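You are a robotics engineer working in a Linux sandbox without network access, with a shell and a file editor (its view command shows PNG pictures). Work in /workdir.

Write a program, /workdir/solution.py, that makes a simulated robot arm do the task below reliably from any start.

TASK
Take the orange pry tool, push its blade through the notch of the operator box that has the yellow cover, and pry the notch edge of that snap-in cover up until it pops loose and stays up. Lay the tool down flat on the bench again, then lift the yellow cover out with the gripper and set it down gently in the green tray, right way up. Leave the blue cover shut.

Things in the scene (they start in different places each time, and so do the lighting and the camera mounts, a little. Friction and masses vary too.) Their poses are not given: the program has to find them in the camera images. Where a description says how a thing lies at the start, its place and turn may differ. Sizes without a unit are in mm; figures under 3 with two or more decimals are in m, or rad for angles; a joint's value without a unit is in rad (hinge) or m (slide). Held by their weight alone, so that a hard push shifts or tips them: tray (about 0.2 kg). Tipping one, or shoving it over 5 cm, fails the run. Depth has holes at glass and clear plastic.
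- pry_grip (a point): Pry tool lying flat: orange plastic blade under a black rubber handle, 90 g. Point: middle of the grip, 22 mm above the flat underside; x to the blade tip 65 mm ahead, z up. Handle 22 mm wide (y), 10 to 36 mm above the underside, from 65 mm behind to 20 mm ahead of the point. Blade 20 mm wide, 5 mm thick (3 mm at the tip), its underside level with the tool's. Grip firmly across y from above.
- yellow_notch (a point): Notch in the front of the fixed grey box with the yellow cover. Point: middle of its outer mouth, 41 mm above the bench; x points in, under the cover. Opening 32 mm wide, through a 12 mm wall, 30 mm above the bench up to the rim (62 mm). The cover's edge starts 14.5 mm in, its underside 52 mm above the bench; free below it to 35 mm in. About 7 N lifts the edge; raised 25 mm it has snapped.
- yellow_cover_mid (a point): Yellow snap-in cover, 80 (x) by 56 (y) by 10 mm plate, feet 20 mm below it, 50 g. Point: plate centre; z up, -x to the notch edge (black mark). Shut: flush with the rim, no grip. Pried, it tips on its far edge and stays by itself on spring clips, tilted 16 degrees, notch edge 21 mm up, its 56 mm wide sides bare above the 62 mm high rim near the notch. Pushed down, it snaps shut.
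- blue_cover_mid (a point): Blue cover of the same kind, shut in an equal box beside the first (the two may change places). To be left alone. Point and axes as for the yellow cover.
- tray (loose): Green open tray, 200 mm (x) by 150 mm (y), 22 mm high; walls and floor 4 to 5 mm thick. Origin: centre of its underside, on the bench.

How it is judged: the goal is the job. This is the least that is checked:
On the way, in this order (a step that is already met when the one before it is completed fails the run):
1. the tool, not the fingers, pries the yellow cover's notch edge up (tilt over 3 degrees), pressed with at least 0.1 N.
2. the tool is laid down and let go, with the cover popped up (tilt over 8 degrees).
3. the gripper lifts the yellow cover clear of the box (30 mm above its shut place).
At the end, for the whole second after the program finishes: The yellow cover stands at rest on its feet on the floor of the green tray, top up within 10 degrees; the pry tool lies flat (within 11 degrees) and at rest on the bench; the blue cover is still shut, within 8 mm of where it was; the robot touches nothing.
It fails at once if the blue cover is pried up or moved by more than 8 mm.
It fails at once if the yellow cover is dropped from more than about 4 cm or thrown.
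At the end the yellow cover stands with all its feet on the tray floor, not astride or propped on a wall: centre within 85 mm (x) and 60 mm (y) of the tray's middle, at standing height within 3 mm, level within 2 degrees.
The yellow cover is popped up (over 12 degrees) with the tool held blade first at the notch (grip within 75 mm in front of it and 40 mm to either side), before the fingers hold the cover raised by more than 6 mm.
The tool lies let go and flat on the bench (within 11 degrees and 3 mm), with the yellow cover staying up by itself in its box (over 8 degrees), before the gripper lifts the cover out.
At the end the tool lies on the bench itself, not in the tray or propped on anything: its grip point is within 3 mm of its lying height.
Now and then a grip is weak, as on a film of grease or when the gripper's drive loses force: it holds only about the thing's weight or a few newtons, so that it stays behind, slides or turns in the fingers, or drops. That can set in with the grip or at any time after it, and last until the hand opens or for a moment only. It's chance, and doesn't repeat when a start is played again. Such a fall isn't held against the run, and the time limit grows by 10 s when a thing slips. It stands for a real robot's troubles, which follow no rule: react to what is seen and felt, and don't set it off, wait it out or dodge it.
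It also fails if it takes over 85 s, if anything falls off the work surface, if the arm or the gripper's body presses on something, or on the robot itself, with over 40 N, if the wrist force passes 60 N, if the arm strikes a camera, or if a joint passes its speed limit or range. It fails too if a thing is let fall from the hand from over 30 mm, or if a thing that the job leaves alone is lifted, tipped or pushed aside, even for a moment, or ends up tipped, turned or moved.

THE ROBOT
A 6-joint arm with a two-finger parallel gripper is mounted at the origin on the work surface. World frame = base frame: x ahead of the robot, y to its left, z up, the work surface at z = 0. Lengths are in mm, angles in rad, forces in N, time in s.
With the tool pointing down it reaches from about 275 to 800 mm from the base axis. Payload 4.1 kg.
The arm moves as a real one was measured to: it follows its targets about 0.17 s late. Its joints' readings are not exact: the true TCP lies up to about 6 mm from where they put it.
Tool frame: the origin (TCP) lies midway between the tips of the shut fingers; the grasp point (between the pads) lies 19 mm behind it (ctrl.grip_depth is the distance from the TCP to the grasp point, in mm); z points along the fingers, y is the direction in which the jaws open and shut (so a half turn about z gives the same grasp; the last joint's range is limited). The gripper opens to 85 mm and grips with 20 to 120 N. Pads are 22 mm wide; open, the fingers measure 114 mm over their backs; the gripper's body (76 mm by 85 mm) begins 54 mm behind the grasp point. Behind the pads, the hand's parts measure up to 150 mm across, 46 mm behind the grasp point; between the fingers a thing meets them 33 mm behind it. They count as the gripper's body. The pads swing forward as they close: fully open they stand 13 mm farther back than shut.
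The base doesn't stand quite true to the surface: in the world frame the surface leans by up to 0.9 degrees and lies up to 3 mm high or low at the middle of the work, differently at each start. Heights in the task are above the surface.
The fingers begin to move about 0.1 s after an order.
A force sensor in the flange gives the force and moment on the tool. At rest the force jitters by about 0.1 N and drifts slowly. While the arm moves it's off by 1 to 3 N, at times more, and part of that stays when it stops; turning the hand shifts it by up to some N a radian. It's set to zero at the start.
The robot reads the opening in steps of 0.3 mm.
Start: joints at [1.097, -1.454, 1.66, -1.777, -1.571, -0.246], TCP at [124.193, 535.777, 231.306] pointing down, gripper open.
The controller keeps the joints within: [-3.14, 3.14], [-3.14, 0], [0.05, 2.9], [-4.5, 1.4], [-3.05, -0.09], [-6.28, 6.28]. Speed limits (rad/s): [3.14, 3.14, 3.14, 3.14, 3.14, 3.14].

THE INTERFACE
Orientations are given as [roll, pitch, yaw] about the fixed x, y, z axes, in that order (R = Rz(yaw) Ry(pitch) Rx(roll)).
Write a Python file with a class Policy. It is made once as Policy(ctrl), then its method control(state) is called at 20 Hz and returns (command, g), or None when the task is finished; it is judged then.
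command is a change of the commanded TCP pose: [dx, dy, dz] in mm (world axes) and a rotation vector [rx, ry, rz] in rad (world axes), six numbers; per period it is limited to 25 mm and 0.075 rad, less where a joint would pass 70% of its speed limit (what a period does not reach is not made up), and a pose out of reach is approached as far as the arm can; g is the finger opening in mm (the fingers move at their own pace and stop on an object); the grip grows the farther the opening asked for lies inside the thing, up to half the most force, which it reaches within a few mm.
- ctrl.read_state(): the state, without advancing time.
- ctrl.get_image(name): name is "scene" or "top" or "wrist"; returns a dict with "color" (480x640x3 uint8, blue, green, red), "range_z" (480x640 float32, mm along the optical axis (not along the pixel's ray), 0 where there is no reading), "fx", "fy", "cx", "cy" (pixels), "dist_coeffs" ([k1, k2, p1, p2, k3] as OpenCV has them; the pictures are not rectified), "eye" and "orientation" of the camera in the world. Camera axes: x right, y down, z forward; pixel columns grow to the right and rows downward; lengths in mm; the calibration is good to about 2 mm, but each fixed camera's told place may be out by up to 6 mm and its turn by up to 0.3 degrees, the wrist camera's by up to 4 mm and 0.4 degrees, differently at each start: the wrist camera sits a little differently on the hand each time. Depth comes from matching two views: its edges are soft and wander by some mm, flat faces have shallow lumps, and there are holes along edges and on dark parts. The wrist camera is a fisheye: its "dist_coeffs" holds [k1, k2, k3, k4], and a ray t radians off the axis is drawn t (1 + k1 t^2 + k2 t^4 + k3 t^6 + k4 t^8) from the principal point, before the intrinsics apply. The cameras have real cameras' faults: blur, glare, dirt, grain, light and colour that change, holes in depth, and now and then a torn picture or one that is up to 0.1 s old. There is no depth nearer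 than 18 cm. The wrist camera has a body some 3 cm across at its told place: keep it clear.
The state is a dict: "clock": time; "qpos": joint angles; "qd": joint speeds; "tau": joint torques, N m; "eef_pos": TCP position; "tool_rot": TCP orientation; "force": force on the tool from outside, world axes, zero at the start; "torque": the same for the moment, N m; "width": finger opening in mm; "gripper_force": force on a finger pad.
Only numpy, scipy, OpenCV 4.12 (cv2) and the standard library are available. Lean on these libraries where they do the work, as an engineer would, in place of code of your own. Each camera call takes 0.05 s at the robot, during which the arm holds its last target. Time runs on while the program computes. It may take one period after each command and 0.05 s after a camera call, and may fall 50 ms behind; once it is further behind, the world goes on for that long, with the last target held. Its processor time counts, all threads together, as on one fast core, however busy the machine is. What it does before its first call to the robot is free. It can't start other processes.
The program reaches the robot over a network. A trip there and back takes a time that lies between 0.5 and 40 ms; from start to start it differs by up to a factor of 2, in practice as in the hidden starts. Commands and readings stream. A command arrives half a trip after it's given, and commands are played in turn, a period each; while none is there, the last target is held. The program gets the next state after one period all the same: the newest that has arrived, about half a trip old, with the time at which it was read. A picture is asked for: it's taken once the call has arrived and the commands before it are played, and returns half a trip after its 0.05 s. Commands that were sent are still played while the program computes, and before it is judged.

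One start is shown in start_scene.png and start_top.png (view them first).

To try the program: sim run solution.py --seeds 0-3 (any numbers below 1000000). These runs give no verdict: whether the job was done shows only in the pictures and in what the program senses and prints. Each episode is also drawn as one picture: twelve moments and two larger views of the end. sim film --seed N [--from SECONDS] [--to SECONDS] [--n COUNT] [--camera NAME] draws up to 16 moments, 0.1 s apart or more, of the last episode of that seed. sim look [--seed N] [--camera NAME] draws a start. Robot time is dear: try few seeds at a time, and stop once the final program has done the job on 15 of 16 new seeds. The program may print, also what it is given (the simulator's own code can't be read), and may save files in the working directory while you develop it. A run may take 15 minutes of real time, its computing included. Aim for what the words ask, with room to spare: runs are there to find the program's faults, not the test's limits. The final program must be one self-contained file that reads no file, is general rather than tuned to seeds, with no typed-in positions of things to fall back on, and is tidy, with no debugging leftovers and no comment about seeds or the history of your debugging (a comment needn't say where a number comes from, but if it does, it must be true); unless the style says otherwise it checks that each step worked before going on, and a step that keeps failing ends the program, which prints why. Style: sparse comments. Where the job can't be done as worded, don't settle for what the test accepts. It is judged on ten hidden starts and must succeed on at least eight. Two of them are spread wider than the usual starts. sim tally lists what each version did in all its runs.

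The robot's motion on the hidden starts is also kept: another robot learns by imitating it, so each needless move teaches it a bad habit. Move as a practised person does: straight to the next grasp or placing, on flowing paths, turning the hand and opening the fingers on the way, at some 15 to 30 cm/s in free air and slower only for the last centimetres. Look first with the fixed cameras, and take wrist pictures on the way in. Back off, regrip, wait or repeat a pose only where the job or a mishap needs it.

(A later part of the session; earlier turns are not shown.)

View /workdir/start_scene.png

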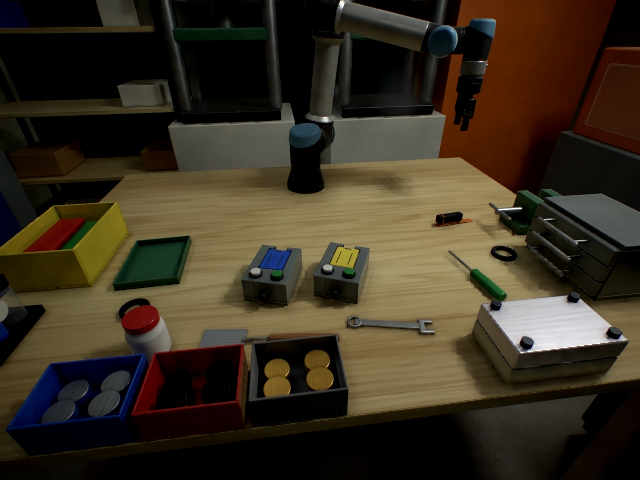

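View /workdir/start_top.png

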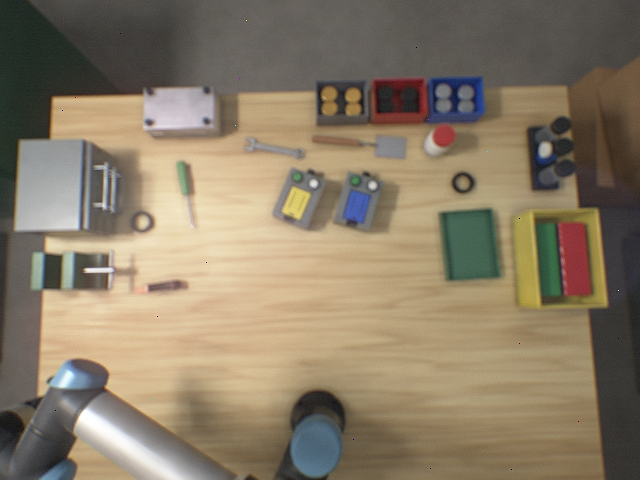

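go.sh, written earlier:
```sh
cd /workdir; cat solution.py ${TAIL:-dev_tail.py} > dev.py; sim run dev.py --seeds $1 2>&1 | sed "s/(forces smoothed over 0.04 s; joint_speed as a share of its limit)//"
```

```bash
cd /workdir && cat -n solution.py | sed -n 1,480p
```

```bash
cd /workdir && cat -n solution.py | sed -n 481,1000p
```

```bash
cd /workdir && cat go.sh fault.sh dev_tail.py; ls; sim tally | tail -30
```

```text
     1	"""Pry the yellow cover loose with the pry tool, lay the tool down, and put the cover in the tray.
     2	
     3	Poses are 4x4 matrices, or (x, y, z, yaw, pitch, roll), in a frame that lies on the bench; mm and rad.
     4	The hand's frame has its origin at the TCP, x towards the wrist camera and z up the fingers, so it is
     5	parallel to the frame of a thing held squarely. The steps are generators that yield once per period.
     6	"""
     7	from collections import Counter, namedtuple
     8	from itertools import product
     9	
    10	import cv2
    11	import numpy as np
    12	from numpy.linalg import inv, norm
    13	from scipy.signal.windows import tukey
    14	from scipy.spatial.transform import Rotation
    15	
    16	cv2.setNumThreads(1)
    17	
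    18	DT = 0.05
    19	SPEED, ACCELERATION = 270.0, 800.0
    20	TURN_RATE, TURN_ACCELERATION = 1.2, 4.0
    21	MIN_RADIUS, MAX_RADIUS = 290.0, 850.0
    22	HAND_FROM_TCP = np.diag([1.0, -1.0, -1.0, 1.0])
    23	UP = np.array([0, 0, 1.0, 0, 0, 0])
    24	
    25	GRIP_HEIGHT, BLADE_REACH, TIP_THICKNESS = 22.0, 65.0, 3.0
    26	SEAT_HEIGHT, MOUTH_X, COVER_UNDERSIDE, RAISED_EDGE_DEPTH = 57.0, -54.5, 52.0, 18.5
    27	POPPED_TILT = np.radians(16)
    28	STANDING_HEIGHT, TRAY_FLOOR = 25.0, 4.5
    29	
    30	PRY_RISE, POPPED_RISE = 24.0, 12.5
    31	BUMP_FORCE, JAM_FORCE, TOUCH_FORCE, FIRM_GRIP = 25.0, 14.0, 3.5, 40.0
    32	GAP_SURE, GAP_SLIPPED, GAP_BLIND = 4.5, 10.0, 35.0
    33	MAX_TRIES = 6
    34	
    35	
    36	class Mishap(Exception):
    37	    """A step went wrong; the job goes on from the state it left."""
    38	
    39	
    40	class Stuck(Exception):
    41	    """The job can't go on."""
    42	
    43	
    44	# ---------------------------------------------------------------- geometry
    45	
    46	def frame(x=0.0, y=0.0, z=0.0, yaw=0.0, pitch=0.0, roll=0.0):
    47	    pose = np.eye(4)
    48	    pose[:3, :3] = Rotation.from_euler("ZYX", [yaw, pitch, roll]).as_matrix()
    49	    pose[:3, 3] = x, y, z
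    50	    return pose
    51	
    52	
    53	def coords(pose):
    54	    return np.r_[pose[:3, 3], Rotation.from_matrix(pose[:3, :3]).as_euler("ZYX")]
    55	
    56	
    57	def told_frame(position, rpy):
    58	    return frame(*position, *rpy[::-1])
    59	
    60	
    61	def apply(pose, points):
    62	    return np.asarray(points, float) @ pose[:3, :3].T + pose[:3, 3]
    63	
    64	
    65	def tilt(pose):
    66	    return np.arccos(np.clip(pose[2, 2], -1, 1))
    67	
    68	
    69	def is_large(slip):
    70	    return bool(tilt(slip) > 0.14 or norm(slip[:3, 3]) > 8)
    71	
    72	
    73	def wrap(angle, turn=2 * np.pi):
    74	    return (angle + turn / 2) % turn - turn / 2
    75	
    76	
    77	def facing(pose, yaw):
    78	    """Of a symmetric thing's two poses, the one whose x axis is nearer to `yaw`."""
    79	    return pose if abs(wrap(coords(pose)[3] - yaw)) < np.pi / 2 else pose @ frame(yaw=np.pi)
    80	
    81	
    82	def tipped(angle):
    83	    """The cover, tipped up on its far edge, relative to its shut place."""
    84	    return frame(36, 0, -5, pitch=angle) @ frame(-36, 0, 5)
    85	
    86	
    87	def ramp(value, zero, one):
    88	    return np.clip((value - zero) / (one - zero), 0, 1)
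    89	
    90	
    91	def span(limit, step):
    92	    return np.arange(-limit, limit + step / 2, step)
    93	
    94	
    95	def patch(x0, x1, y0, y1, nx, ny):
    96	    return np.array(list(product(np.linspace(x0, x1, nx), np.linspace(y0, y1, ny))))
    97	
    98	
    99	def border(x, y, n):
   100	    return np.r_[patch(-x, x, -0.85 * y, 0.85 * y, 2, n), patch(-0.85 * x, 0.85 * x, -y, y, n, 2)]
   101	
   102	
   103	def offsets(x=(0,), y=(0,), z=(0,), yaw=(0,), pitch=(0,)):
   104	    return np.array(list(product(x, y, z, yaw, pitch, (0,))), float)
   105	
   106	
   107	def fit_plane(points, bands):
   108	    """The frame of the plane that most of `points` lie on, above the origin."""
   109	    basis = np.c_[points[:, :2], np.ones(len(points))]
   110	    plane = np.array([0, 0, np.median(points[:, 2])])
   111	    for band in bands:
   112	        near = np.abs(points[:, 2] - basis @ plane) < band
   113	        plane = np.linalg.lstsq(basis[near], points[near, 2], rcond=None)[0]
   114	    return frame(z=plane[2], pitch=-np.arctan(plane[0]), roll=np.arctan(plane[1] / np.hypot(1, plane[0])))
   115	
   116	
   117	# ---------------------------------------------------------------- perception
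   118	
   119	class View:
   120	    """One picture with its camera model; a wrist picture is a fisheye's and comes with the hand's pose."""
   121	
   122	    def __init__(self, image, pose, hand=None):
   123	        self.color, self.depth = image["color"], image["range_z"]
   124	        self.K = np.array([[image["fx"], 0, image["cx"]], [0, image["fy"], image["cy"]], [0, 0, 1.0]])
   125	        self.dist = np.asarray(image["dist_coeffs"], float)
   126	        self.undistort = cv2.undistortPoints if hand is None else cv2.fisheye.undistortPoints
   127	        self.pose, self.hand = pose, hand
   128	        pixels = self.color[::8, ::8].reshape(-1, 3) + 1.0
   129	        b, g, r = pixels.T
   130	        woody = (r > g) & (g > b) & (r > 25)
   131	        self.wood = np.median(pixels[woody] if woody.any() else pixels, axis=0)
   132	
   133	    def cloud(self, step, depth=None):
   134	        v, u = np.mgrid[0:480:step, 0:640:step]
   135	        rays = self.undistort(np.dstack([u, v]).reshape(-1, 1, 2).astype(float), self.K, self.dist)
   136	        depth = (self.depth if depth is None else depth)[::step, ::step].reshape(-1, 1)
   137	        points = apply(self.pose, np.c_[rays[:, 0] * depth, depth])
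   138	        points[depth[:, 0] <= 0] = np.nan
   139	        return points
   140	
   141	    def project(self, points):
   142	        """Pixel positions of `points` in a wrist picture."""
   143	        p = apply(inv(self.pose), points)
   144	        rays = p[..., :2] / np.maximum(p[..., 2:], 1.0)
   145	        return cv2.fisheye.distortPoints(rays.reshape(-1, 1, 2), self.K, self.dist).reshape(rays.shape)
   146	
   147	    def tint(self, name, pixels):
   148	        """How much more orange or yellow than the bench the picture is at a 2-D array of positions."""
   149	        color = cv2.remap(self.color, pixels.astype(np.float32), None, cv2.INTER_LINEAR,
   150	                          borderMode=cv2.BORDER_REPLICATE)
   151	        b, g, r = np.moveaxis(color / self.wood, -1, 0)
   152	        if name == "orange":
   153	            return np.maximum(r - g, 0)
   154	        return np.sqrt(np.maximum(np.minimum(g, 1.4 * r) - b, 0) * g)
   155	
   156	    def bench_height(self, xy, default):
   157	        points = self.cloud(8)
   158	        z = points[(norm(points[:, :2] - xy, axis=1) < 170) & (np.abs(points[:, 2]) < 25), 2]
   159	        return np.median(z[z < np.percentile(z, 20) + 2.5]) if len(z) > 60 else default
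   160	
   161	
   162	class Outline:
   163	    """A coloured rectangular plate, located by fitting its outline to the edges in a wrist picture."""
   164	
   165	    def __init__(self, tint, x0, x1, half_width, top, bottom, root=None):
   166	        self.tint = tint
   167	        ends = patch(x0, x1, 3 - half_width, half_width - 3, 2, 8)
   168	        sides = patch(-half_width, half_width, x0 + 3, x1 - 3, 2, 16)[:, ::-1]
   169	        self.xy = np.r_[ends, sides]
   170	        self.outward = np.repeat([[-1.0, 0, 0], [1, 0, 0], [0, -1, 0], [0, 1, 0]], [8, 8, 16, 16], axis=0)
   171	        self.heights = np.tile([float(top), bottom], (len(self.xy), 1))
   172	        if root is not None:
   173	            self.heights[:8] = root
   174	
   175	    def points(self, view, pose):
   176	        # Where the camera sees a side face, the outline is that face's lower edge.
   177	        eye = apply(inv(pose), view.pose[:3, 3])
   178	        sees_side = ((eye[:2] - self.xy) * self.outward[:, :2]).sum(1) > 0
   179	        return np.c_[self.xy, np.where(sees_side, self.heights[:, 1], self.heights[:, 0])]
   180	
   181	    def pixels(self, view, pose):
   182	        return view.project(apply(pose, self.points(view, pose)))
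   183	
   184	    def best_offset(self, view, guess, trials):
   185	        points, outward = self.points(view, guess)[::2], self.outward[::2]
   186	        probes = np.r_[points - 2.5 * outward, points + 2.5 * outward]
   187	        probes = probes @ Rotation.from_euler("ZYX", trials[:, 3:]).as_matrix().transpose(0, 2, 1)
   188	        tint = np.minimum(view.tint(self.tint, view.project(apply(guess, probes + trials[:, None, :3]))), 0.6)
   189	        return trials[np.argmax(tint[:, :len(points)].sum(1) - tint[:, len(points):].sum(1))]
   190	
   191	    def fit(self, view, guess, sigma, trials):
   192	        """The pose within about `sigma` of `guess`, searched from the offsets `trials`; None if not seen."""
   193	        state, sigma = self.best_offset(view, guess, trials), np.asarray(sigma, float)
   194	        nudges = np.array([0.1, 0.1, 0.1, 0.002, 0.002, 0.002])
   195	        for reach in (9, 5, 3):
   196	            pose = guess @ frame(*state)
   197	            points = self.points(view, pose)
   198	            pixels = view.project(apply(pose, points))
   199	            along = view.project(apply(pose, points + np.cross([0, 0, 1], self.outward))) - pixels
   200	            normal = along[:, ::-1] * [-1, 1] / norm(along, axis=1, keepdims=True)
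   201	            shifts = span(reach + 1, 0.25)
   202	            lines = pixels[:, None] + shifts[:, None] * normal[:, None]
   203	            profile = np.mean([view.tint(self.tint, lines + k * along[:, None]) for k in (-0.8, 0, 0.8)], 0)
   204	            profile = cv2.GaussianBlur(profile, (0, 1), 3)
   205	            fall = profile[:, :-8] - profile[:, 8:]
   206	            error = shifts[4:-4][fall.argmax(1)]
   207	            in_picture = ((pixels > 3) & (pixels < (636, 476))).all(1)
   208	            found = in_picture & (fall.max(1) > 0.04) & (np.abs(error) < reach)
   209	            moved = np.array([view.project(apply(guess @ frame(*state + d), points)) for d in np.diag(nudges)])
   210	            # The last unknown is how far blur shifts every edge outward, in pixels.
   211	            jacobian = np.c_[((moved - pixels) * normal).sum(2).T / nudges, np.ones(len(pixels))]
   212	            weight = found.astype(float)
   213	            for _ in range(5):
   214	                change = np.linalg.lstsq(np.r_[jacobian * weight[:, None], np.diag(1 / np.r_[sigma, 0.7])],
   215	                                         np.r_[error * weight, -state / sigma, 0], rcond=None)[0]
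   216	                residual = error - jacobian @ change
   217	                weight = found / np.hypot(1, residual / 0.7)
   218	            state = state + change[:6]
   219	        support = np.sum(found & (np.abs(residual) < 1.2)) / max(in_picture.sum(), 36)
   220	        return guess @ frame(*state) if support > 0.65 else None
   221	
   222	
   223	class Survey:
   224	    """A map of the bench's heights and colours, and the search for things on it."""
   225	
   226	    CELL, SHAPE = 4.0, (250, 430)
   227	
   228	    def __init__(self, view, step, around=(0.0, 0.0), within=MAX_RADIUS):
   229	        self.origin, self.around, self.within = np.array([-100.0, -860.0]), around, within
   230	        holes = (view.depth <= 0).astype(np.uint8)
   231	        gap, nearest = cv2.distanceTransformWithLabels(holes, cv2.DIST_L2, 3, labelType=cv2.DIST_LABEL_PIXEL)
   232	        points = view.cloud(step, view.depth[holes == 0][nearest - 1])
   233	        robot = (points[:, 2] > 220).reshape(480 // step, -1) | (gap[::step, ::step] > 10)
   234	        robot = cv2.dilate(robot.astype(np.uint8), np.ones((26 // step + 1,) * 2))
   235	        cell = (points[:, :2] - self.origin) / self.CELL + 0.5
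   236	        keep = (cell > 0).all(1) & (cell < self.SHAPE).all(1) & (points[:, 2] > -25) & (robot.ravel() == 0)
   237	        index = np.ravel_multi_index(cell[keep].astype(int).T, self.SHAPE)
   238	        layers = np.c_[np.ones(len(points)), points[:, 2], holes[::step, ::step].ravel(),
   239	                       view.color[::step, ::step].reshape(-1, 3)][keep]
   240	        count, *sums = [cv2.GaussianBlur(np.bincount(index, layer, np.prod(self.SHAPE)).reshape(self.SHAPE),
   241	                                         (5, 5), 0.6) for layer in layers.T]
   242	        self.seen = count > 1e-3
   243	        height, self.holes, *color = [total / np.maximum(count, 1e-3) for total in sums]
   244	        bench = self.seen & (np.abs(height) < 15)
   245	        self.floor = np.median(height[bench])
   246	        self.height = (height - self.floor) * self.seen
   247	        b, g, r = np.log(np.array(color) + 6)
   248	        self.shade, self.red, self.yellow = [(c - np.median(c[bench])) * self.seen for c in (g, r - g, g - b)]
   249	        dark_spot = self.shade < self.average(self.shade, 50) - 0.4
   250	        clutter = dark_spot | (np.abs(self.red) > 0.2) | (np.abs(self.yellow) > 0.25)
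   251	        raised = self.height * (self.average(self.height, 12) > 9)
   252	        self.obstacles = np.maximum(raised, 8.0 * (self.average(clutter, 12) > 0.4))
   253	
   254	    def average(self, grid, size):
   255	        return cv2.blur(grid.astype(np.float32), (int(size / self.CELL) | 1,) * 2)
   256	
   257	    def positions(self):
   258	        return np.dstack(np.indices(self.SHAPE)) * self.CELL + self.origin
   259	
   260	    def sample(self, grid, xy):
   261	        i = np.clip(np.rint((xy - self.origin) / self.CELL).astype(int), 0, np.subtract(self.SHAPE, 1))
   262	        return grid[i[..., 0], i[..., 1]]
   263	
   264	    def sample_at(self, grid, pose, points):
   265	        return self.sample(grid, points @ pose[:2, :2].T + pose[:2, 3])
   266	
   267	    def mark(self, pose, half_length, half_width, height):
   268	        local = np.abs((self.positions() - pose[:2, 3]) @ pose[:2, :2])
   269	        self.obstacles[(local < (half_length, half_width)).all(2)] = height
   270	
   271	    def heights_under(self, points, slack):
   272	        """The highest obstacle within `slack` of each point's place on the bench."""
   273	        size = 2 * round(slack / self.CELL) + 1
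   274	        grown = cv2.dilate(self.obstacles, cv2.getStructuringElement(cv2.MORPH_ELLIPSE, (size, size)))
   275	        return self.sample(grown, points[..., :2])
   276	
   277	    def match(self, centres, parts, least, turn=2 * np.pi):
   278	        """The level pose at which each of `parts`, pairs of (map, points), best lies on its map."""
   279	        xy = self.positions()[centres]
   280	        radius = norm(xy, axis=1)
   281	        xy = xy[(radius > MIN_RADIUS - 30) & (radius < MAX_RADIUS) & (norm(xy - self.around, axis=1) < self.within)]
   282	        if not len(xy):
   283	            return None
   284	        yaws = np.arange(0, turn, np.radians(5))
   285	        score = np.ones((len(yaws), len(xy)))
   286	        for k, yaw in enumerate(yaws):
   287	            turned = frame(yaw=yaw)[:2, :2].T
   288	            for grid, points in parts:
   289	                score[k] *= self.sample(grid, xy[:, None] + points @ turned).mean(1)
   290	        k, j = np.unravel_index(score.argmax(), score.shape)
   291	        if score[k, j] < least:
   292	            return None
   293	        off_yaw = wrap(yaws - yaws[k], turn)
   294	        near = (np.abs(off_yaw)[:, None] < 0.5) & (norm(xy - xy[j], axis=1) < 25)
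   295	        weight = np.maximum(score - 0.85 * score[k, j], 0) * near
   296	        weight /= weight.sum()
   297	        return frame(*weight.sum(0) @ xy, self.floor, yaws[k] + weight.sum(1) @ off_yaw)
   298	
   299	    def find_tool(self, above=0.0):
   300	        """The tool's grip point; with `above`, it may have fallen over or onto things up to that high."""
   301	        h = self.height
   302	        raised = np.maximum(ramp(h, 14, 26) * ramp(h - above, 60, 48), self.holes)
   303	        handle = raised * ramp(self.shade, -0.25, -0.7)
   304	        blade = ramp(self.red, 0.03, 0.18) * ramp(h - above, 30, 18)
   305	        on_handle, on_blade = patch(-61, 16, -7, 7, 12, 3), patch(25, 61, -6, 6, 7, 3)
   306	        pose = self.match((handle > 0.3) & (self.average(blade > 0.5, 110) > 0.01),
   307	                          [(handle, on_handle), (blade, on_blade), (1 - handle, patch(-60, 16, -20, 20, 8, 2))], 0.25)
   308	        if pose is None:
   309	            return None
   310	        heel = np.median(self.sample_at(h, pose, patch(-50, 0, 0, 0, 8, 1))) - 36
   311	        tip = np.median(self.sample_at(h, pose, patch(35, 55, 0, 0, 5, 1))) - 4
   312	        if above and heel < -10:
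   313	            return pose @ frame(z=TOOL.width / 2, roll=np.pi / 2)
   314	        if not above or max(heel, tip) < 5:
   315	            return pose @ frame(z=GRIP_HEIGHT)
   316	        slope = (tip - heel) / 70
   317	        return pose @ frame(z=GRIP_HEIGHT + heel + 25 * slope, pitch=-np.arctan(slope))
   318	
   319	    def find_seat(self):
   320	        """The yellow cover where it is shut in its box."""
   321	        top = ramp(self.height, 35, 50) * ramp(self.height, 105, 90)
   322	        yellow = top * ramp(self.yellow, -0.1, 0.25) * ramp(self.red, 0.3, 0.15)
   323	        deck = np.r_[patch(-42, 85, -35, 35, 10, 2), patch(47, 47, -24, 24, 1, 5)]
   324	        pose = self.match((self.average(yellow, 44) > 0.5) & (self.average(top, 70) > 0.9),
   325	                          [(yellow, patch(-35, 35, -23, 23, 7, 5)), (top - yellow, deck),
   326	                           (1 - top, patch(-66, -66, -45, 45, 1, 7))], 0.5)
   327	        return None if pose is None else pose @ frame(z=SEAT_HEIGHT)
   328	
   329	    def find_cover(self):
   330	        """The yellow cover wherever it lies, on its feet or on its top."""
   331	        yellow = ramp(self.yellow, 0.15, 0.35) * ramp(self.red, 0.3, 0.15) * ramp(self.height, 3, 7)
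   332	        inside = patch(-33, 33, -22, 22, 9, 7)
   333	        pose = self.match((self.average(yellow, 36) > 0.6) & (self.average(yellow, 130) < 0.4),
   334	                          [(yellow, inside), (1 - yellow, border(46, 34, 8))], 0.55, np.pi)
   335	        if pose is None:
   336	            return None
   337	        face = np.c_[0.8 * inside, self.sample_at(self.height, pose, 0.8 * inside)]
   338	        plate = fit_plane(face, (40, 8, 4)) @ frame(z=-5)
   339	        feet_up = plate[2, 3] < 18 or np.percentile(apply(inv(plate), face)[:, 2], 92) > 12
   340	        return pose @ plate @ frame(roll=np.pi * feet_up)
   341	
   342	    def find_tray(self):
   343	        green = -self.red * ramp(self.height, 45, 32)
   344	        greenest_near = cv2.dilate(self.average(green, 12), np.ones((11, 11)))
   345	        green = ramp(green / np.maximum(greenest_near, 0.2), 0.4, 0.7)
   346	        inside = np.r_[border(92, 67, 9), patch(-60, 60, -40, 40, 3, 3)]
   347	        return self.match(self.average(green, 130) > 0.75, [(green, inside), (1 - green, border(108, 83, 9))],
   348	                          0.5, np.pi)
   349	
   350	
   351	def level(points, z):
   352	    return np.c_[points, np.full(len(points), float(z))]
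   353	
   354	
   355	def hand_body(opening):
   356	    """Points on the underside of the fingers, the gripper and the wrist camera."""
   357	    tip = opening / 2 + 14
   358	    return np.r_[level(patch(-11, 11, -tip, tip, 3, 7), 0), level(patch(-14, 14, -tip - 14, tip + 14, 3, 2), 40),
   359	                 level(patch(-18, 18, -tip / 3 - 57, tip / 3 + 57, 3, 9), 60), level(border(38, 43, 4), 70),
   360	                 level(patch(54, 90, -3, 33, 3, 3), 122)]
   361	
   362	
   363	Thing = namedtuple("Thing", "name outline width underside")
   364	TOOL = Thing("tool", Outline("orange", 18.8, BLADE_REACH, 10, -18.5, -22, root=-12), 22.0,
   365	             level(patch(-65, BLADE_REACH, -11, 11, 21, 3), -GRIP_HEIGHT))
   366	COVER = Thing("cover", Outline("yellow", -40, 40, 28, 5, -5), 56.0,
   367	              np.r_[level(patch(-30, 30, -22, 22, 4, 3), -STANDING_HEIGHT), level(border(40, 28, 4), -5)])
   368	BLADE_TIP, TOOL_GRASP = (BLADE_REACH, 0, -GRIP_HEIGHT), frame(z=-13)
   369	SHUT_COVER = Outline("yellow", -40, 40, 28, 5, 5)
   370	
   371	NEARBY = offsets(span(21, 3), span(21, 3), yaw=span(0.12, 0.12))
   372	CLOSE_BY = offsets(span(9, 3), span(6, 3), yaw=span(0.06, 0.06))
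   373	IN_THE_HAND = offsets(span(4, 4), z=np.arange(-15, 7, 3), pitch=span(0.7, 0.07))
   374	OPEN_OR_SHUT = np.array([coords(inv(tipped(POPPED_TILT)) @ frame(x) @ tipped(angle))
   375	                         for x in span(12, 3) for angle in np.arange(0, 0.4, 0.07)])
   376	SWUNG_DOWN = offsets(span(6, 6), z=np.arange(-12, 4, 4), pitch=np.arange(-0.3, 1.4, 0.07))
   377	
   378	
   379	# ---------------------------------------------------------------- motion
   380	
   381	def stroke(change, speed=SPEED, least=0.0):
   382	    """Per-period increments that add up to `change`, eased in and out, lasting at least `least` seconds."""
   383	    length, angle = norm(change[:3]), norm(change[3:])
   384	    if length < 0.01 and angle < 1e-4:
   385	        return np.zeros((0, 6))
   386	    ease = max(0.12, min(speed / ACCELERATION, np.sqrt(length / ACCELERATION)),
   387	               min(TURN_RATE / TURN_ACCELERATION, np.sqrt(angle / TURN_ACCELERATION)))
   388	    duration = max(max(length / speed, angle / TURN_RATE, ease) + ease, least)
   389	    weights = tukey(int(np.ceil(duration / DT)) + 1, 2 * ease / duration)[1:-1]
   390	    return np.outer(weights / weights.sum(), change)
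   391	
   392	
   393	class Motion:
   394	    """The commanded hand path: strokes that overlap in time, and so blend into each other."""
   395	
   396	    def __init__(self, start):
   397	        self.sent, self.plan = start, np.zeros((0, 6))
   398	
   399	    @property
   400	    def goal(self):
   401	        return self.sent + self.plan.sum(0)
   402	
   403	    def towards(self, target):
   404	        change = target - self.goal
   405	        change[3] = wrap(change[3])
   406	        return change
   407	
   408	    def add(self, steps, begin):
   409	        self.plan = np.pad(self.plan, ((0, max(0, begin + len(steps) - len(self.plan))), (0, 0)))
   410	        self.plan[begin:begin + len(steps)] += steps
   411	        return begin
   412	
   413	    def queue(self, steps, overlap):
   414	        return self.add(steps, max(0, len(self.plan) - round(overlap / DT)))
   415	
   416	    def move(self, target, speed=SPEED, overlap=0.0):
   417	        self.queue(stroke(self.towards(target), speed), overlap)
   418	
   419	    def retarget(self, target):
   420	        self.add(stroke(self.towards(target), 100.0, 0.25), 0)
   421	
   422	    def brake(self):
   423	        if len(self.plan) > 3:
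   424	            self.plan = np.outer([0.75, 0.45, 0.15], self.plan[0])
   425	
   426	    def jump(self, target):
   427	        self.plan = self.plan[:0]
   428	        self.plan = self.towards(target)[None]
   429	
   430	    def advance(self):
   431	        if len(self.plan):
   432	            step, self.plan = self.plan[0], self.plan[1:]
   433	            share = 1 / max(1, norm(step[:3]) / 24, norm(step[3:]) / 0.072)
   434	            if share < 1:
   435	                self.add((1 - share) * step[None], 0)
   436	            self.sent = self.sent + share * step
   437	
   438	
   439	# ---------------------------------------------------------------- the job
   440	
   441	class Policy:
   442	    def __init__(self, ctrl):
   443	        self.ctrl = ctrl
   444	        self.job = self.run()
   445	        self.bench, self.mount, self.mount_error = np.eye(4), None, np.eye(4)
   446	        self.motion = self.state = self.hand = None
   447	        self.velocity, self.force_offset, self.load = np.zeros(3), np.zeros(3), np.zeros(3)
   448	        self.opening = 85.0
   449	        self.survey = self.tool = self.tool_home = self.tool_laid = self.seat = self.cover = self.tray = None
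   450	        self.floor = self.middle_yaw = self.pry_pitch = 0.0
   451	        self.held = self.in_hand = self.as_taken = self.as_last_seen = self.missing = None
   452	        self.must_lay_tool, self.gap = False, GAP_SURE
   453	
   454	    def control(self, state):
   455	        self.sense(state)
   456	        try:
   457	            next(self.job)
   458	        except StopIteration:
   459	            return None
   460	        before = self.bench @ frame(*self.motion.sent)
   461	        self.motion.advance()
   462	        after = self.bench @ frame(*self.motion.sent)
   463	        turn = Rotation.from_matrix(after[:3, :3] @ before[:3, :3].T).as_rotvec()
   464	        return np.r_[after[:3, 3] - before[:3, 3], turn], self.opening
   465	
   466	    def sense(self, state):
   467	        hand = inv(self.bench) @ told_frame(state["eef_pos"], state["tool_rot"]) @ HAND_FROM_TCP
   468	        if self.state is not None and state["clock"] > self.state["clock"]:
   469	            self.velocity = (hand[:3, 3] - self.hand[:3, 3]) / (state["clock"] - self.state["clock"])
   470	        self.state, self.hand = state, hand
   471	        # The sensor's offset wanders slowly as the arm moves; contacts build up much faster.
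   472	        self.load = state["force"] - self.force_offset
   473	        self.force_offset = self.force_offset + np.clip(0.3 * self.load, -0.35, 0.35)
   474	
   475	    def run(self):
   476	        tries, trouble = Counter(), None
   477	        try:
   478	            for step in iter(self.next_step, None):
   479	                tries[step.__name__] += 1
   480	                if tries[step.__name__] > MAX_TRIES:
```

```text
   481	                    raise Stuck(f"{step.__name__} keeps failing; last trouble: {trouble}")
   482	                try:
   483	                    self.check_held()
   484	                    yield from step()
   485	                except Mishap as mishap:
   486	                    trouble = mishap
   487	                    print(f"{self.state['clock']:.1f} s, {step.__name__}: {mishap}")
   488	                    self.motion.brake()
   489	                    yield from self.pause(0.3)
   490	            print("The cover stands in the tray and the tool lies on the bench.")
   491	        except Stuck as why:
   492	            print(f"Stopping: {why}")
   493	
   494	    def next_step(self):
   495	        if self.survey is None:
   496	            return self.survey_bench
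   497	        if self.held is TOOL:
   498	            return self.lay_tool if self.must_lay_tool or not self.cover_shut() else self.pry
   499	        if self.held is COVER:
   500	            return self.place_cover
   501	        if self.missing:
   502	            return self.search
   503	        if self.cover_shut() or self.tool_laid is None:
   504	            return self.take_tool
   505	        return None if self.cover_in_tray() else self.take_cover
   506	
   507	    # ---- what is known
   508	
   509	    def cover_in_box(self):
   510	        return (np.abs(coords(inv(self.seat) @ self.cover)[:4]) < (25, 15, 22, 0.4)).all()
   511	
   512	    def edge_rise(self, cover):
   513	        return apply(inv(self.seat) @ cover, [-40, 0, 0])[2]
   514	
   515	    def cover_shut(self):
   516	        return self.cover_in_box() and self.edge_rise(self.cover) < POPPED_RISE
   517	
   518	    def cover_in_tray(self):
   519	        standing = inv(self.tray @ frame(z=TRAY_FLOOR + STANDING_HEIGHT)) @ self.cover
   520	        return (np.abs(standing[:3, 3]) < (60, 40, 5)).all() and tilt(standing) < 0.13
   521	
   522	    def tool_flat(self):
   523	        return tilt(self.tool) < 0.1 and self.tool[2, 3] < self.floor + GRIP_HEIGHT + 5
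   524	
   525	    def tip_depth(self, hand):
   526	        """How far past the notch's mouth the held blade reaches, and how far to the side of it."""
   527	        x, y, _ = apply(inv(self.seat) @ hand @ self.in_hand, BLADE_TIP)
   528	        return x - MOUTH_X, y
   529	
   530	    # ---- looking
   531	
   532	    def top_view(self):
   533	        """The median of three pictures, which sheds grain and a torn frame."""
   534	        images = [self.ctrl.get_image("top") for _ in range(3)]
   535	        image = dict(images[0])
   536	        for key in ("color", "range_z"):
   537	            a, b, c = (each[key] for each in images)
   538	            image[key] = np.maximum(np.minimum(a, b), np.minimum(np.maximum(a, b), c))
   539	        return View(image, inv(self.bench) @ told_frame(image["eye"], image["orientation"]))
   540	
   541	    def wrist_view(self):
   542	        image = self.ctrl.get_image("wrist")
   543	        told = inv(self.bench) @ told_frame(image["eye"], image["orientation"])
   544	        hand = told @ inv(self.mount)
   545	        return View(image, hand @ self.mount_error @ self.mount, hand)
   546	
   547	    def look(self, measure, failure=None):
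   548	        """What `measure` finds in a wrist picture; a picture may be spoilt, so up to three are taken."""
   549	        for _ in range(3):
   550	            found = measure(self.wrist_view())
   551	            if found is not None:
   552	                return found
   553	        if failure:
   554	            raise Mishap(failure)
   555	
   556	    def watch_held(self, slipped):
   557	        """Look at the held thing; if it has moved or isn't seen, plan anew with more care."""
   558	        moved = self.look(slipped)
   559	        if moved or (moved is None and self.gap < GAP_BLIND):
   560	            self.gap = GAP_SLIPPED if moved else GAP_BLIND
   561	            raise Mishap(f"the {self.held.name} " + ("moved in the fingers" if moved else "isn't seen in the hand"))
   562	
   563	    def locate(self, view, outline, guess, sigma, trials):
   564	        """Fit a thing that keeps its height above the bench, whose own height is measured anew."""
   565	        floor = view.bench_height(guess[:2, 3], self.floor)
   566	        pose = outline.fit(view, frame(z=floor - self.floor) @ guess, sigma, trials)
   567	        if pose is not None:
   568	            self.set_floor(floor)
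   569	        return pose
   570	
   571	    def set_floor(self, floor):
   572	        rise = frame(z=floor - self.floor)
   573	        self.tool, self.seat, self.cover, self.tray = (rise @ p for p in (self.tool, self.seat, self.cover, self.tray))
   574	        self.floor = floor
   575	
   576	    def register(self, expected, found):
   577	        """Shift what the fixed camera told by the error that the wrist camera found in it."""
   578	        error = found[:2, 3] - expected[:2, 3]
   579	        shift = frame(*error)
   580	        self.survey.origin = self.survey.origin + error
   581	        self.seat, self.cover, self.tray = shift @ self.seat, shift @ self.cover, shift @ self.tray
   582	
   583	    def fit_held_tool(self, view, start):
   584	        pose = TOOL.outline.fit(view, view.hand @ start, (1, 1, 5, 0.02, 0.25, 0.01), IN_THE_HAND)
   585	        return None if pose is None else inv(view.hand) @ pose
   586	
   587	    def tool_slipped(self, view):
   588	        """Measure the tool in the fingers; whether it has turned or slid far, or None if it isn't seen."""
   589	        now = self.fit_held_tool(view, self.in_hand)
   590	        if now is None:
   591	            return None
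   592	        shift = TOOL.outline.pixels(view, view.hand @ now) - TOOL.outline.pixels(view, view.hand @ self.as_last_seen)
   593	        if norm(shift, axis=1).max() < 2.5:
   594	            return False
   595	        change = inv(self.as_last_seen) @ now
   596	        self.in_hand, self.as_last_seen, self.gap = self.in_hand @ change, now, GAP_SLIPPED
   597	        return is_large(change)
   598	
   599	    def cover_slipped(self, view):
   600	        """Measure the cover in the fingers; whether it has turned or slid far, or None if it isn't seen."""
   601	        pivot = apply(inv(self.in_hand), [0, 0, 8])
   602	        swings = SWUNG_DOWN.copy()
   603	        swings[:, :3] += pivot - Rotation.from_euler("y", swings[:, 4:5]).apply(pivot)
   604	        pose = COVER.outline.fit(view, view.hand @ self.in_hand, (12, 3, 12, 0.03, 0.4, 0.02), swings)
   605	        if pose is None:
   606	            return None
   607	        change = inv(self.in_hand) @ inv(view.hand) @ pose
   608	        self.in_hand = self.in_hand @ change
   609	        return is_large(change)
   610	
   611	    def see_cover_in_box(self, view):
   612	        """The cover in its box, tipped as far as the height of its notch edge shows."""
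   613	        pose = COVER.outline.fit(view, self.seat @ tipped(POPPED_TILT), (10, 2, 6, 0.02, 0.2, 0.02), OPEN_OR_SHUT)
   614	        if pose is None:
   615	            return None
   616	        return self.seat @ tipped(np.arcsin(np.clip(self.edge_rise(pose) / 76, 0, 0.4)))
   617	
   618	    # ---- moving
   619	
   620	    def until(self, condition, limit=BUMP_FORCE):
   621	        """Follow the plan until `condition` holds or the arm has come to rest, feeling for trouble."""
   622	        resting = 0
   623	        while resting < 12 and not condition():
   624	            yield
   625	            resting = 0 if len(self.motion.plan) else resting + 1
   626	            self.check_held()
   627	            if self.held and self.state["gripper_force"] < FIRM_GRIP:
   628	                self.gap = max(self.gap, GAP_SLIPPED)
   629	            if norm(self.load) > limit:
   630	                force = norm(self.load)
   631	                self.motion.jump(coords(frame(*4 * self.load / force) @ self.hand))
   632	                yield from self.pause(0.5)
   633	                raise Mishap(f"bumped into something with {force:.0f} N")
   634	
   635	    def check_held(self):
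   636	        if self.held and self.state["width"] < self.held.width - 5:
   637	            self.missing, self.held = self.held, None
   638	            self.opening = self.missing.width + 20
   639	            if self.velocity[2] < -10:
   640	                self.motion.jump(coords(self.hand) + 10 * UP)
   641	            raise Mishap(f"the {self.missing.name} slipped out of the fingers")
   642	
   643	    def pause(self, seconds):
   644	        for _ in range(round(seconds / DT)):
   645	            yield
   646	
   647	    def arrived(self, within):
   648	        return len(self.motion.plan) < 4 and norm(self.hand[:3, 3] - self.motion.goal[:3]) < within
   649	
   650	    def over(self, target):
   651	        """Whether the hand is above `target` and no longer moving sideways."""
   652	        return norm(self.hand[:2, 3] - target[:2]) < 4 and norm(self.velocity[:2]) < 30
   653	
   654	    def body(self):
   655	        if self.held is None:
   656	            return hand_body(self.opening)
   657	        return np.r_[hand_body(self.held.width), apply(self.in_hand, self.held.underside)]
   658	
   659	    def travel(self, target, clearance):
   660	        """Queue a move to `target` that passes over the things on the way with `clearance` to spare."""
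   661	        start = self.motion.goal
   662	        change = self.motion.towards(target)
   663	        if norm(change[:2]) < 15 and abs(change[3]) < 0.2:
   664	            self.motion.queue(stroke(change), 0.25)
   665	            return
   666	        if abs(change[3]) > 0.5:
   667	            change[3] = self.middle_yaw + wrap(target[3] - self.middle_yaw) - start[3]
   668	        across = stroke(change * (1 - UP))
   669	        path = start * (1 - UP) + across.cumsum(0)
   670	        points = self.body() @ Rotation.from_euler("ZYX", path[:, 3:]).as_matrix().transpose(0, 2, 1)
   671	        points += path[:, None, :3]
   672	        need = self.floor + clearance + (self.survey.heights_under(points, 16) - points[..., 2]).max(1)
   673	        cruise = max(start[2], need.max())
   674	        climb = stroke(UP * (cruise - start[2]))
   675	        self.motion.queue(climb, 0.25)
   676	        begin = self.motion.queue(across, min(0.3, 0.45 * DT * len(climb)) if len(climb) else 0.2)
   677	        clear = max(0, min(np.max(np.flatnonzero(need > target[2]), initial=0), len(across) - 5))
   678	        self.motion.add(stroke(UP * (target[2] - cruise), least=(len(across) - clear) * DT), begin + clear)
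   679	
   680	    def spare_room(self, points, slack):
   681	        """How far `points` stay above the things on the bench, per row."""
   682	        heights = self.survey.heights_under(points, slack)
   683	        return np.where(heights > 0, points[..., 2] - self.floor - heights, np.inf).min(-1)
   684	
   685	    def grip(self, thing):
   686	        for _ in range(3):
   687	            self.opening = thing.width - 9
   688	            widths = [np.inf] * 2
   689	            while len(widths) < 8 or (widths[-3] - widths[-1] > 0.5 and len(widths) < 30):
   690	                yield
   691	                widths.append(self.state["width"])
   692	            if abs(widths[-1] - thing.width) > 4:
   693	                break
   694	            if self.state["gripper_force"] > FIRM_GRIP:
   695	                self.held, self.missing, self.gap = thing, None, GAP_SURE
   696	                return
   697	            self.opening = thing.width + 12
   698	            yield from self.pause(0.35)
   699	        self.opening = thing.width + 20
   700	        yield from self.pause(0.3)
   701	        raise Mishap(f"no firm grip on the {thing.name} (opening {widths[-1]:.0f} mm)")
   702	
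   703	    def landing(self, place):
   704	        """The hand pose at which the held thing, as level as the hand can make it, touches down at `place`."""
   705	        hand = coords(place @ inv(self.in_hand))
   706	        hand[4], hand[5] = np.clip(hand[4], -0.7, 0.3), np.clip(hand[5], -0.3, 0.3)
   707	        thing = frame(*hand) @ self.in_hand
   708	        hand[:2] += place[:2, 3] - thing[:2, 3]
   709	        hand[2] += apply(place, self.held.underside)[:, 2].min() - apply(thing, self.held.underside)[:, 2].min()
   710	        return hand
   711	
   712	    def touch_down(self, landing, beyond):
   713	        """Creep on until the held thing is felt to stand, or at most `beyond` its expected landing."""
   714	        self.motion.move(landing - UP * (beyond if self.gap == GAP_SURE else GAP_SLIPPED), 9, overlap=0.15)
   715	        yield from self.until(lambda: self.hand[2, 3] < landing[2] + self.gap + 10)
   716	        yield from self.until(lambda: self.load[2] > TOUCH_FORCE or self.arrived(0.7))
   717	        if self.load[2] > TOUCH_FORCE:
   718	            self.motion.jump(coords(self.hand) + 0.8 * UP)
   719	
   720	    def lay_back(self):
   721	        """Draw back and down, so that a cover hanging from the fingers turns onto its feet."""
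   722	        cover = self.hand @ self.in_hand
   723	        back = -45 * (1 - np.cos(tilt(cover))) - 10
   724	        self.motion.queue(stroke(np.r_[back * frame(yaw=coords(self.hand)[3])[:3, 0], 0, 0, 0], 40), 0)
   725	        self.motion.queue(stroke(UP * (self.floor + TRAY_FLOOR + 18 - self.hand[2, 3]), 25), 0.6)
   726	        yield from self.until(lambda: norm(self.load) > 8 or self.arrived(0.5))
   727	        self.motion.jump(coords(self.hand))
   728	
   729	    def let_go(self):
   730	        thing, self.held = self.held, None
   731	        self.opening = thing.width + 16
   732	        for _ in range(20):
   733	            yield
   734	            if self.state["width"] > thing.width + 9:
   735	                break
   736	        return self.hand @ self.in_hand
   737	
   738	    # ---- steps
   739	
   740	    def survey_bench(self):
   741	        view = self.top_view()
   742	        if self.motion is None:
   743	            wrist = self.ctrl.get_image("wrist")
   744	            self.mount = inv(self.hand) @ told_frame(wrist["eye"], wrist["orientation"])
   745	            points = view.cloud(6)
   746	            low = (np.abs(points[:, 2]) < 30) & (norm(points[:, :2], axis=1) < MAX_RADIUS)
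   747	            self.bench = fit_plane(points[low], (15, 8, 5, 5))
   748	            view.pose, self.hand = inv(self.bench) @ view.pose, inv(self.bench) @ self.hand
   749	            self.motion = Motion(coords(self.hand))
   750	        survey = Survey(view, 1)
   751	        self.tool, self.seat, self.tray = survey.find_tool(), survey.find_seat(), survey.find_tray()
   752	        if self.tool is None:
   753	            self.tool = Survey(self.wrist_view(), 1).find_tool()
   754	        for name, pose in (("tool", self.tool), ("yellow box", self.seat), ("tray", self.tray)):
   755	            if pose is None:
   756	                raise Mishap(f"the {name} isn't seen")
   757	        self.survey, self.cover, self.floor = survey, self.seat, survey.floor
   758	        self.middle_yaw = (self.motion.sent[3] + coords(self.seat)[3]) / 2
   759	        box = self.seat @ frame(x=20)
   760	        survey.mark(self.tray, 100, 75, 22)
   761	        survey.mark(self.tool @ frame(x=-5), 82, 26, 0)
   762	        survey.mark(box, 86, 62, 0)
   763	        self.pry_pitch = self.choose_pry_pitch()
   764	        survey.mark(box, 75, 54, 80)
   765	        yield
   766	
   767	    def blade_at(self, pitch, back=0.0):
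   768	        """The tool with its tip under the cover's edge, nose down by `pitch`, drawn `back` along its length."""
   769	        steepness = ramp(pitch, 0, 0.4)
   770	        tip = frame(MOUTH_X + 25 - 1.5 * steepness, 0, 39.5 - 4 * steepness - SEAT_HEIGHT, pitch=pitch)
   771	        return self.seat @ tip @ frame(-BLADE_REACH - back, 0, GRIP_HEIGHT)
   772	
   773	    def choose_pry_pitch(self):
   774	        """Level if the way to the notch is free, else just steep enough for the handle to clear what is in it."""
   775	        body = np.r_[TOOL.underside, apply(TOOL_GRASP, hand_body(TOOL.width))]
   776	        pitches = np.radians(np.arange(0, 46, 5))
   777	        room = np.array([self.spare_room(np.concatenate([apply(self.blade_at(pitch, back), body)
   778	                                                         for back in range(0, 81, 10)]), 8) for pitch in pitches])
   779	        return pitches[np.argmax(np.minimum(room, 10))]
   780	
   781	    def take_tool(self):
   782	        def grasp():
   783	            hand = coords(self.tool @ TOOL_GRASP)
   784	            hand[4:] = np.clip(hand[4], -0.5, 0.25), 0
   785	            return hand
   786	
   787	        def sight(view):
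   788	            pose = TOOL.outline.fit(view, view.hand @ self.in_hand, (5, 4, 0.3, 0.03, 0.005, 0.005), CLOSE_BY)
   789	            free = None if pose is None else self.fit_held_tool(view, inv(view.hand) @ pose)
   790	            return None if free is None else (inv(view.hand) @ pose, free)
   791	
   792	        self.missing = TOOL
   793	        if self.tool_laid is not None:
   794	            self.survey.mark(self.tool_laid, 72, 18, 0)
   795	            self.tool_laid = None
   796	        if norm(self.motion.towards(grasp())[:3]) > 15:
   797	            cramped = self.spare_room(apply(frame(*grasp()), hand_body(46)), 8) < 3
   798	            self.opening = 37.0 if cramped else 46.0
   799	            self.travel(grasp() + 110 * UP, 30)
   800	            self.motion.move(grasp() + 50 * UP, 125, overlap=0.3)
   801	            yield from self.until(lambda: self.over(grasp()))
   802	            sigma = (15, 15, 0.5, 0.2, 0.005, 0.005) if self.tool_flat() else (15, 15, 2, 0.2, 0.03, 0.01)
   803	            found = self.look(lambda view: self.locate(view, TOOL.outline, self.tool, sigma, NEARBY),
   804	                              "the tool isn't where it was expected")
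   805	            if self.tool_home is None:
   806	                self.register(self.tool, found)
   807	                self.tool_home = coords(found)
   808	            self.tool = found
   809	            self.motion.retarget(grasp() + 50 * UP)
   810	        self.motion.move(grasp(), 110, overlap=0.2)
   811	        yield from self.until(lambda: self.arrived(2.5))
   812	        yield from self.grip(TOOL)
   813	
   814	        self.in_hand = self.as_last_seen = inv(self.hand) @ self.tool
   815	        self.must_lay_tool = True
   816	        self.in_hand, self.as_last_seen = self.look(sight, "the blade isn't seen in the hand")
   817	        # The fingers centre the tool, so any offset seen across them is the wrist camera's own.
   818	        centring = frame(y=-self.in_hand[1, 3])
   819	        self.mount_error, self.in_hand, self.as_last_seen = (
   820	            centring @ pose for pose in (self.mount_error, self.in_hand, self.as_last_seen))
   821	        self.as_taken, self.must_lay_tool = self.in_hand, not self.tool_flat()
   822	
   823	    def leave_notch(self):
   824	        hand = frame(*self.motion.goal)
   825	        depth, aside = self.tip_depth(hand)
   826	        if -25 < depth < 45 and abs(aside) < 40:
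   827	            back = (depth + 32) * (self.seat @ frame(pitch=self.pry_pitch))[:3, 0]
   828	            self.motion.queue(stroke(np.r_[-back, 0, 0, 0], 130), 0.05)
   829	
   830	    def pry(self):
   831	        def hand_at(back):
   832	            return coords(self.blade_at(self.pry_pitch, back) @ inv(self.in_hand))
   833	
   834	        def lined_up():
   835	            off = np.abs(coords(inv(self.blade_at(self.pry_pitch)) @ self.hand @ self.in_hand))
   836	            return norm(off[:3]) < standoff - 25 or (off < (standoff + 5, 2, 5 + raised, 0.02, 0.02, 0.02)).all()
   837	
   838	        def sight(view):
   839	            if self.tool_slipped(view) is None:
   840	                return None
   841	            if is_large(inv(self.as_taken) @ self.in_hand):
   842	                self.must_lay_tool = True
   843	                raise Mishap("the tool moved in the fingers")
   844	            seat = self.locate(view, SHUT_COVER, self.seat, (15, 15, 0.5, 0.2, 0.005, 0.005), NEARBY)
   845	            cover = self.see_cover_in_box(view) if seat is None else None
   846	            if cover is not None and self.edge_rise(cover) > POPPED_RISE:
   847	                self.cover = cover
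   848	                raise Mishap("the cover is up already")
   849	            return seat
   850	
   851	        self.leave_notch()
   852	        standoff = np.clip(norm(hand_at(0)[:2]) - MIN_RADIUS, 50, 73)
   853	        raised = 12 * np.sin(self.pry_pitch)
   854	        self.travel(hand_at(standoff) + raised * UP, 30)
   855	        self.motion.move(hand_at(0) + raised * UP, 35 if self.pry_pitch > 0.2 else standoff - 20, overlap=0.3)
   856	        yield from self.until(lined_up)
   857	        seat = self.look(sight, "the blade and the yellow cover aren't both seen")
   858	        self.register(self.seat, seat)
   859	        self.seat = self.cover = seat
   860	        self.motion.retarget(hand_at(0))
   861	        yield from self.until(lambda: len(self.motion.plan) < 3, JAM_FORCE)
   862	
   863	        # A level blade bears on the cover with its tip, a steep one with its back against the cover's edge.
   864	        self.must_lay_tool = True
   865	        x, _, z = apply(inv(self.seat) @ self.blade_at(self.pry_pitch), BLADE_TIP)
   866	        overhang = (x - MOUTH_X - RAISED_EDGE_DEPTH) * np.tan(max(self.pry_pitch, POPPED_TILT))
   867	        lift = COVER_UNDERSIDE + PRY_RISE - TIP_THICKNESS / np.cos(self.pry_pitch) - overhang - SEAT_HEIGHT - z
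   868	        self.motion.move(hand_at(0) + lift * UP, 42, overlap=0.1)
   869	        yield from self.until(lambda: len(self.motion.plan) < 2)
   870	
   871	    def free_place(self):
   872	        """The place nearest to the held tool where it can lie on the bare bench."""
   873	        x, y, _, yaw = coords(frame(*self.motion.goal) @ self.in_hand)[:4]
   874	        spots = patch(-200, 200, -200, 200, 21, 21)
   875	        spots = spots[np.argsort(norm(spots, axis=1))] + (x, y)
   876	        body = apply(frame(z=GRIP_HEIGHT, yaw=yaw), np.r_[TOOL.underside, apply(TOOL_GRASP, hand_body(46))])
   877	        free = self.spare_room(level(spots, self.floor)[:, None] + body, 16) > 10
   878	        free &= norm(spots, axis=1) > MIN_RADIUS
   879	        x, y, yaw = (*spots[free.argmax()], yaw) if free.any() else self.tool_home[[0, 1, 3]]
   880	        return frame(x, y, self.floor + GRIP_HEIGHT, yaw)
   881	
   882	    def lay_tool(self):
   883	        def sight(view):
   884	            if pried:
   885	                cover = self.see_cover_in_box(view)
   886	                if cover is None:
   887	                    return None
   888	                self.cover = cover
   889	            return self.tool_slipped(view)
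   890	
   891	        pried = self.tip_depth(frame(*self.motion.goal))[0] > 10 and self.cover_in_box()
   892	        self.leave_notch()
   893	        place = self.free_place()
   894	        self.travel(self.landing(place) + self.gap * UP, 25)
   895	        if pried:
   896	            yield from self.until(lambda: self.tip_depth(self.hand)[0] < -3)
   897	        self.watch_held(sight)
   898	        self.motion.retarget(self.landing(place) + self.gap * UP)
   899	        yield from self.touch_down(self.landing(place), beyond=-0.4)
   900	        self.tool = yield from self.let_go()
   901	        self.missing = TOOL
   902	        lying = frame(*self.tool[:2, 3], self.floor + GRIP_HEIGHT, coords(self.tool)[3])
   903	        self.tool = self.look(lambda view: TOOL.outline.fit(view, lying, (10, 5, 1, 0.1, 0.02, 0.01), CLOSE_BY),
   904	                              "the tool doesn't lie where it was put")
   905	        self.missing, self.tool_laid = None, self.tool
   906	        self.survey.mark(self.tool, 65, 11, 36)
   907	        if pried and self.cover_shut():
   908	            raise Mishap("the cover didn't stay up")
   909	
   910	    def take_cover(self):
   911	        def grasp():
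   912	            if in_box:
   913	                # Fingertips just above the rim; at this opening they stand 4 mm behind the TCP.
   914	                return coords(frame(*apply(self.cover, [-20, 0, 0])[:2], self.floor + 63.5, coords(self.cover)[3]))
   915	            return coords(self.cover @ frame(z=-14))
   916	
   917	        in_box = self.cover_in_box()
   918	        self.missing = COVER
   919	        self.travel(grasp() + 32 * UP, 12)
   920	        self.motion.move(grasp(), 70 if in_box else 35, overlap=0.25)
   921	        yield from self.until(lambda: self.hand[2, 3] > self.floor + 45)
   922	        self.opening = COVER.width + 20
   923	        yield from self.until(lambda: self.over(grasp()))
   924	        self.cover = self.look(lambda view: COVER.outline.fit(view, self.cover, (8, 8, 1, 0.1, 0.02, 0.01), CLOSE_BY),
   925	                               "the cover isn't where it was expected")
   926	        self.motion.retarget(grasp())
   927	        yield from self.until(lambda: self.arrived(2))
   928	        yield from self.grip(COVER)
   929	        self.in_hand = inv(self.hand) @ self.cover
   930	        self.motion.move(self.motion.goal + (45 if in_box else 30) * UP, 150)
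   931	
   932	    def place_cover(self):
   933	        def landing():
   934	            return self.landing(self.tray @ frame(z=TRAY_FLOOR + STANDING_HEIGHT))
   935	
   936	        def sight(view):
   937	            self.set_floor(view.bench_height(view.hand[:2, 3], self.floor))
   938	            return self.cover_slipped(view)
   939	
   940	        self.tray = facing(self.tray, self.motion.goal[3])
   941	        lifted = self.motion.goal[2] - 15
   942	        self.travel(landing() + (self.gap + 35) * UP, 14)
   943	        self.motion.move(landing() + self.gap * UP, 100, overlap=0.3)
   944	        for there in (lambda: self.hand[2, 3] > lifted, lambda: norm(self.hand[:2, 3] - landing()[:2]) < 15):
   945	            yield from self.until(there)
   946	            self.watch_held(sight)
   947	            self.motion.retarget(landing() + self.gap * UP)
   948	        yield from self.touch_down(landing(), beyond=4.0)
   949	        if tilt(self.hand @ self.in_hand) > 0.5:
   950	            yield from self.lay_back()
   951	        self.cover = yield from self.let_go()
   952	        self.missing = COVER
   953	        self.motion.move(np.r_[self.motion.goal[:4] + 70 * UP[:4], 0, 0])
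   954	        yield from self.until(lambda: self.arrived(2))
   955	        standing = frame(*self.cover[:2, 3], self.floor + TRAY_FLOOR + STANDING_HEIGHT, coords(self.cover)[3])
   956	        self.cover = self.look(lambda view: COVER.outline.fit(view, standing, (10, 10, 4, 0.2, 0.05, 0.05), NEARBY),
   957	                               "the cover doesn't stand where it was put")
   958	        self.missing = None if self.cover_in_tray() else COVER
   959	
   960	    def search(self):
   961	        """Rise to where the wrist camera sees depth, and find the thing that went missing."""
   962	        thing = self.missing
   963	        last = self.hand[:2, 3]
   964	        spot = coords(frame(*last, self.floor + 170, self.motion.goal[3]) @ frame(x=-40))
   965	        spot[:2] *= max(1, MIN_RADIUS / norm(spot[:2]))
   966	        self.opening = thing.width + 20
   967	        self.motion.move(self.motion.goal + UP * max(0, self.floor + 100 - self.motion.goal[2]), overlap=0.1)
   968	        self.motion.move(spot, overlap=0.25)
   969	        yield from self.until(lambda: self.arrived(1))
   970	        for view, step in ((self.wrist_view, 2), (self.top_view, 1)):
   971	            survey = Survey(view(), step, last, 300)
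   972	            found = survey.find_tool(above=70) if thing is TOOL else survey.find_cover()
   973	            if found is not None:
   974	                break
   975	        else:
   976	            raise Mishap(f"the {thing.name} isn't seen")
   977	        if tilt(found) > 0.8:
   978	            raise Stuck(f"the {thing.name} fell over, and this program can't turn it upright")
   979	        self.set_floor(survey.floor)
   980	        if thing is TOOL:
   981	            self.tool = found
   982	        else:
   983	            rough = facing(found, coords(self.seat)[3])
   984	            self.cover = self.look(lambda view: COVER.outline.fit(view, rough, (10, 10, 1, 0.2, 0.03, 0.03), NEARBY),
   985	                                   "the cover's outline isn't seen")
   986	        self.missing = None
```

```text
cd /workdir; cat solution.py ${TAIL:-dev_tail.py} > dev.py; sim run dev.py --seeds $1 2>&1 | sed "s/(forces smoothed over 0.04 s; joint_speed as a share of its limit)//"
cd /workdir; (cat solution.py dev_tail.py; echo "FAULT=$2"; cat fault_tail.py) > f$1.py; echo "== $2" > o$1.txt; sim run f$1.py --seeds $1-$1 2>&1 | sed "s/(forces smoothed over 0.04 s; joint_speed as a share of its limit)//" >> o$1.txt; rm f$1.py


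import pickle as _pk, os as _os, time as _tm
_Base = Policy
_fit = Outline.fit
class Policy(_Base):
    def __init__(s, ctrl):
        super().__init__(ctrl); s.log=[]; s.pics=[]; s.tag=''; s.ev=[]
        s.dir='/workdir/logs/r%d_%d'%(_tm.time(),_os.getpid())
        outer=s
        class C:
            def get_image(self,n):
                im=ctrl.get_image(n); outer.pics.append((outer.tag+':'+n,im,outer.state)); return im
        s.ctrl=C()
        def fit(o,view,guess,sigma,trials):
            r=_fit(o,view,guess,sigma,trials)
            outer.ev.append((len(outer.pics)-1,o.tint,o is SHUT_COVER,view.pose,view.hand,guess,sigma,trials if len(trials)<400 else len(trials),r)); return r
        Outline.fit=fit
    def next_step(s):
        st=super().next_step(); s.tag=st.__name__ if st else "end"; print('%.1f %s'%(s.state['clock'],s.tag),end='; '); return st
    def control(s,st):
        err=None
        try: r=super().control(st)
        except Exception as e:
            import traceback; traceback.print_exc(); r=None
        if s.motion: s.log.append(dict(st,tag=s.tag,cmd=s.motion.sent,pose=coords(s.hand),load=s.load,g=s.opening))
        if r is None:
            print('tool0',np.round(s.tool_home[:2]) if s.tool_home is not None else None,'log',s.dir, 'mount y %.1f'%s.mount_error[1,3])
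            _os.makedirs(s.dir)
            for k in range(0,len(s.pics),20): _pk.dump(s.pics[k:k+20],open(s.dir+'/p%03d.pkl'%k,'wb'))
            _pk.dump((s.log,s.ev,s.bench),open(s.dir+'/log.pkl','wb'))
        return r
base.py
cap.out
cap.py
coarse.py
data
dev.py
dev_tail.py
dump.py
exp.py
exp_body.py
exp_body2.py
fault.sh
fault_tail.py
fits.py
go.sh
lay
logs
o12.txt
o13.txt
o14.txt
o15.txt
o16.txt
o17.txt
o18.txt
o19.txt
o20.txt
o21.txt
o22.txt
o23.txt
o24.txt
o35.txt
o44.txt
o9.txt
p1.py
pics
plot.py
sheet.py
show.py
show2.py
solution.py
start_scene.png
start_top.png
stats.py
t1.py
t2.py
t3.py
t4.py
t5.py
t6.py
t7.py
t8.py
v
versions 1-18: 95 runs
version 19, f19.py: 1 runs, on seeds 19; peak wrist force 60 N, highest fall 38 mm, largest shift of a thing to be left alone 0 mm
version 20, f17.py: 1 runs, on seeds 17; peak wrist force 25 N, highest fall 0 mm, largest shift of a thing to be left alone 0 mm
version 21, f16.py: 1 runs, on seeds 16; peak wrist force 6 N, highest fall 1 mm, largest shift of a thing to be left alone 0 mm
version 22, f18.py: 1 runs, on seeds 18; peak wrist force 10 N, highest fall 0 mm, largest shift of a thing to be left alone 0 mm
version 23, f19.py: 1 runs, on seeds 19; peak wrist force 6 N, highest fall 0 mm, largest shift of a thing to be left alone 0 mm
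version 24, f16.py: 1 runs, on seeds 16; peak wrist force 11 N, highest fall 0 mm, largest shift of a thing to be left alone 0 mm
version 25, f22.py: 1 runs, on seeds 22; peak wrist force 32 N, highest fall 9 mm, largest shift of a thing to be left alone 0 mm
version 26, f20.py: 1 runs, on seeds 20; peak wrist force 10 N, highest fall 26 mm, largest shift of a thing to be left alone 0 mm
version 27, f19.py: 1 runs, on seeds 19; peak wrist force 66 N, highest fall 0 mm, largest shift of a thing to be left alone 0 mm
version 28, f24.py: 1 runs, on seeds 24; peak wrist force 11 N, highest fall 0 mm, largest shift of a thing to be left alone 0 mm
version 29, f23.py: 1 runs, on seeds 23; peak wrist force 13 N, highest fall 64 mm, largest shift of a thing to be left alone 0 mm
version 30, f22.py: 1 runs, on seeds 22; peak wrist force 11 N, highest fall 16 mm, largest shift of a thing to be left alone 0 mm
The program as it stands hasn't run.
```

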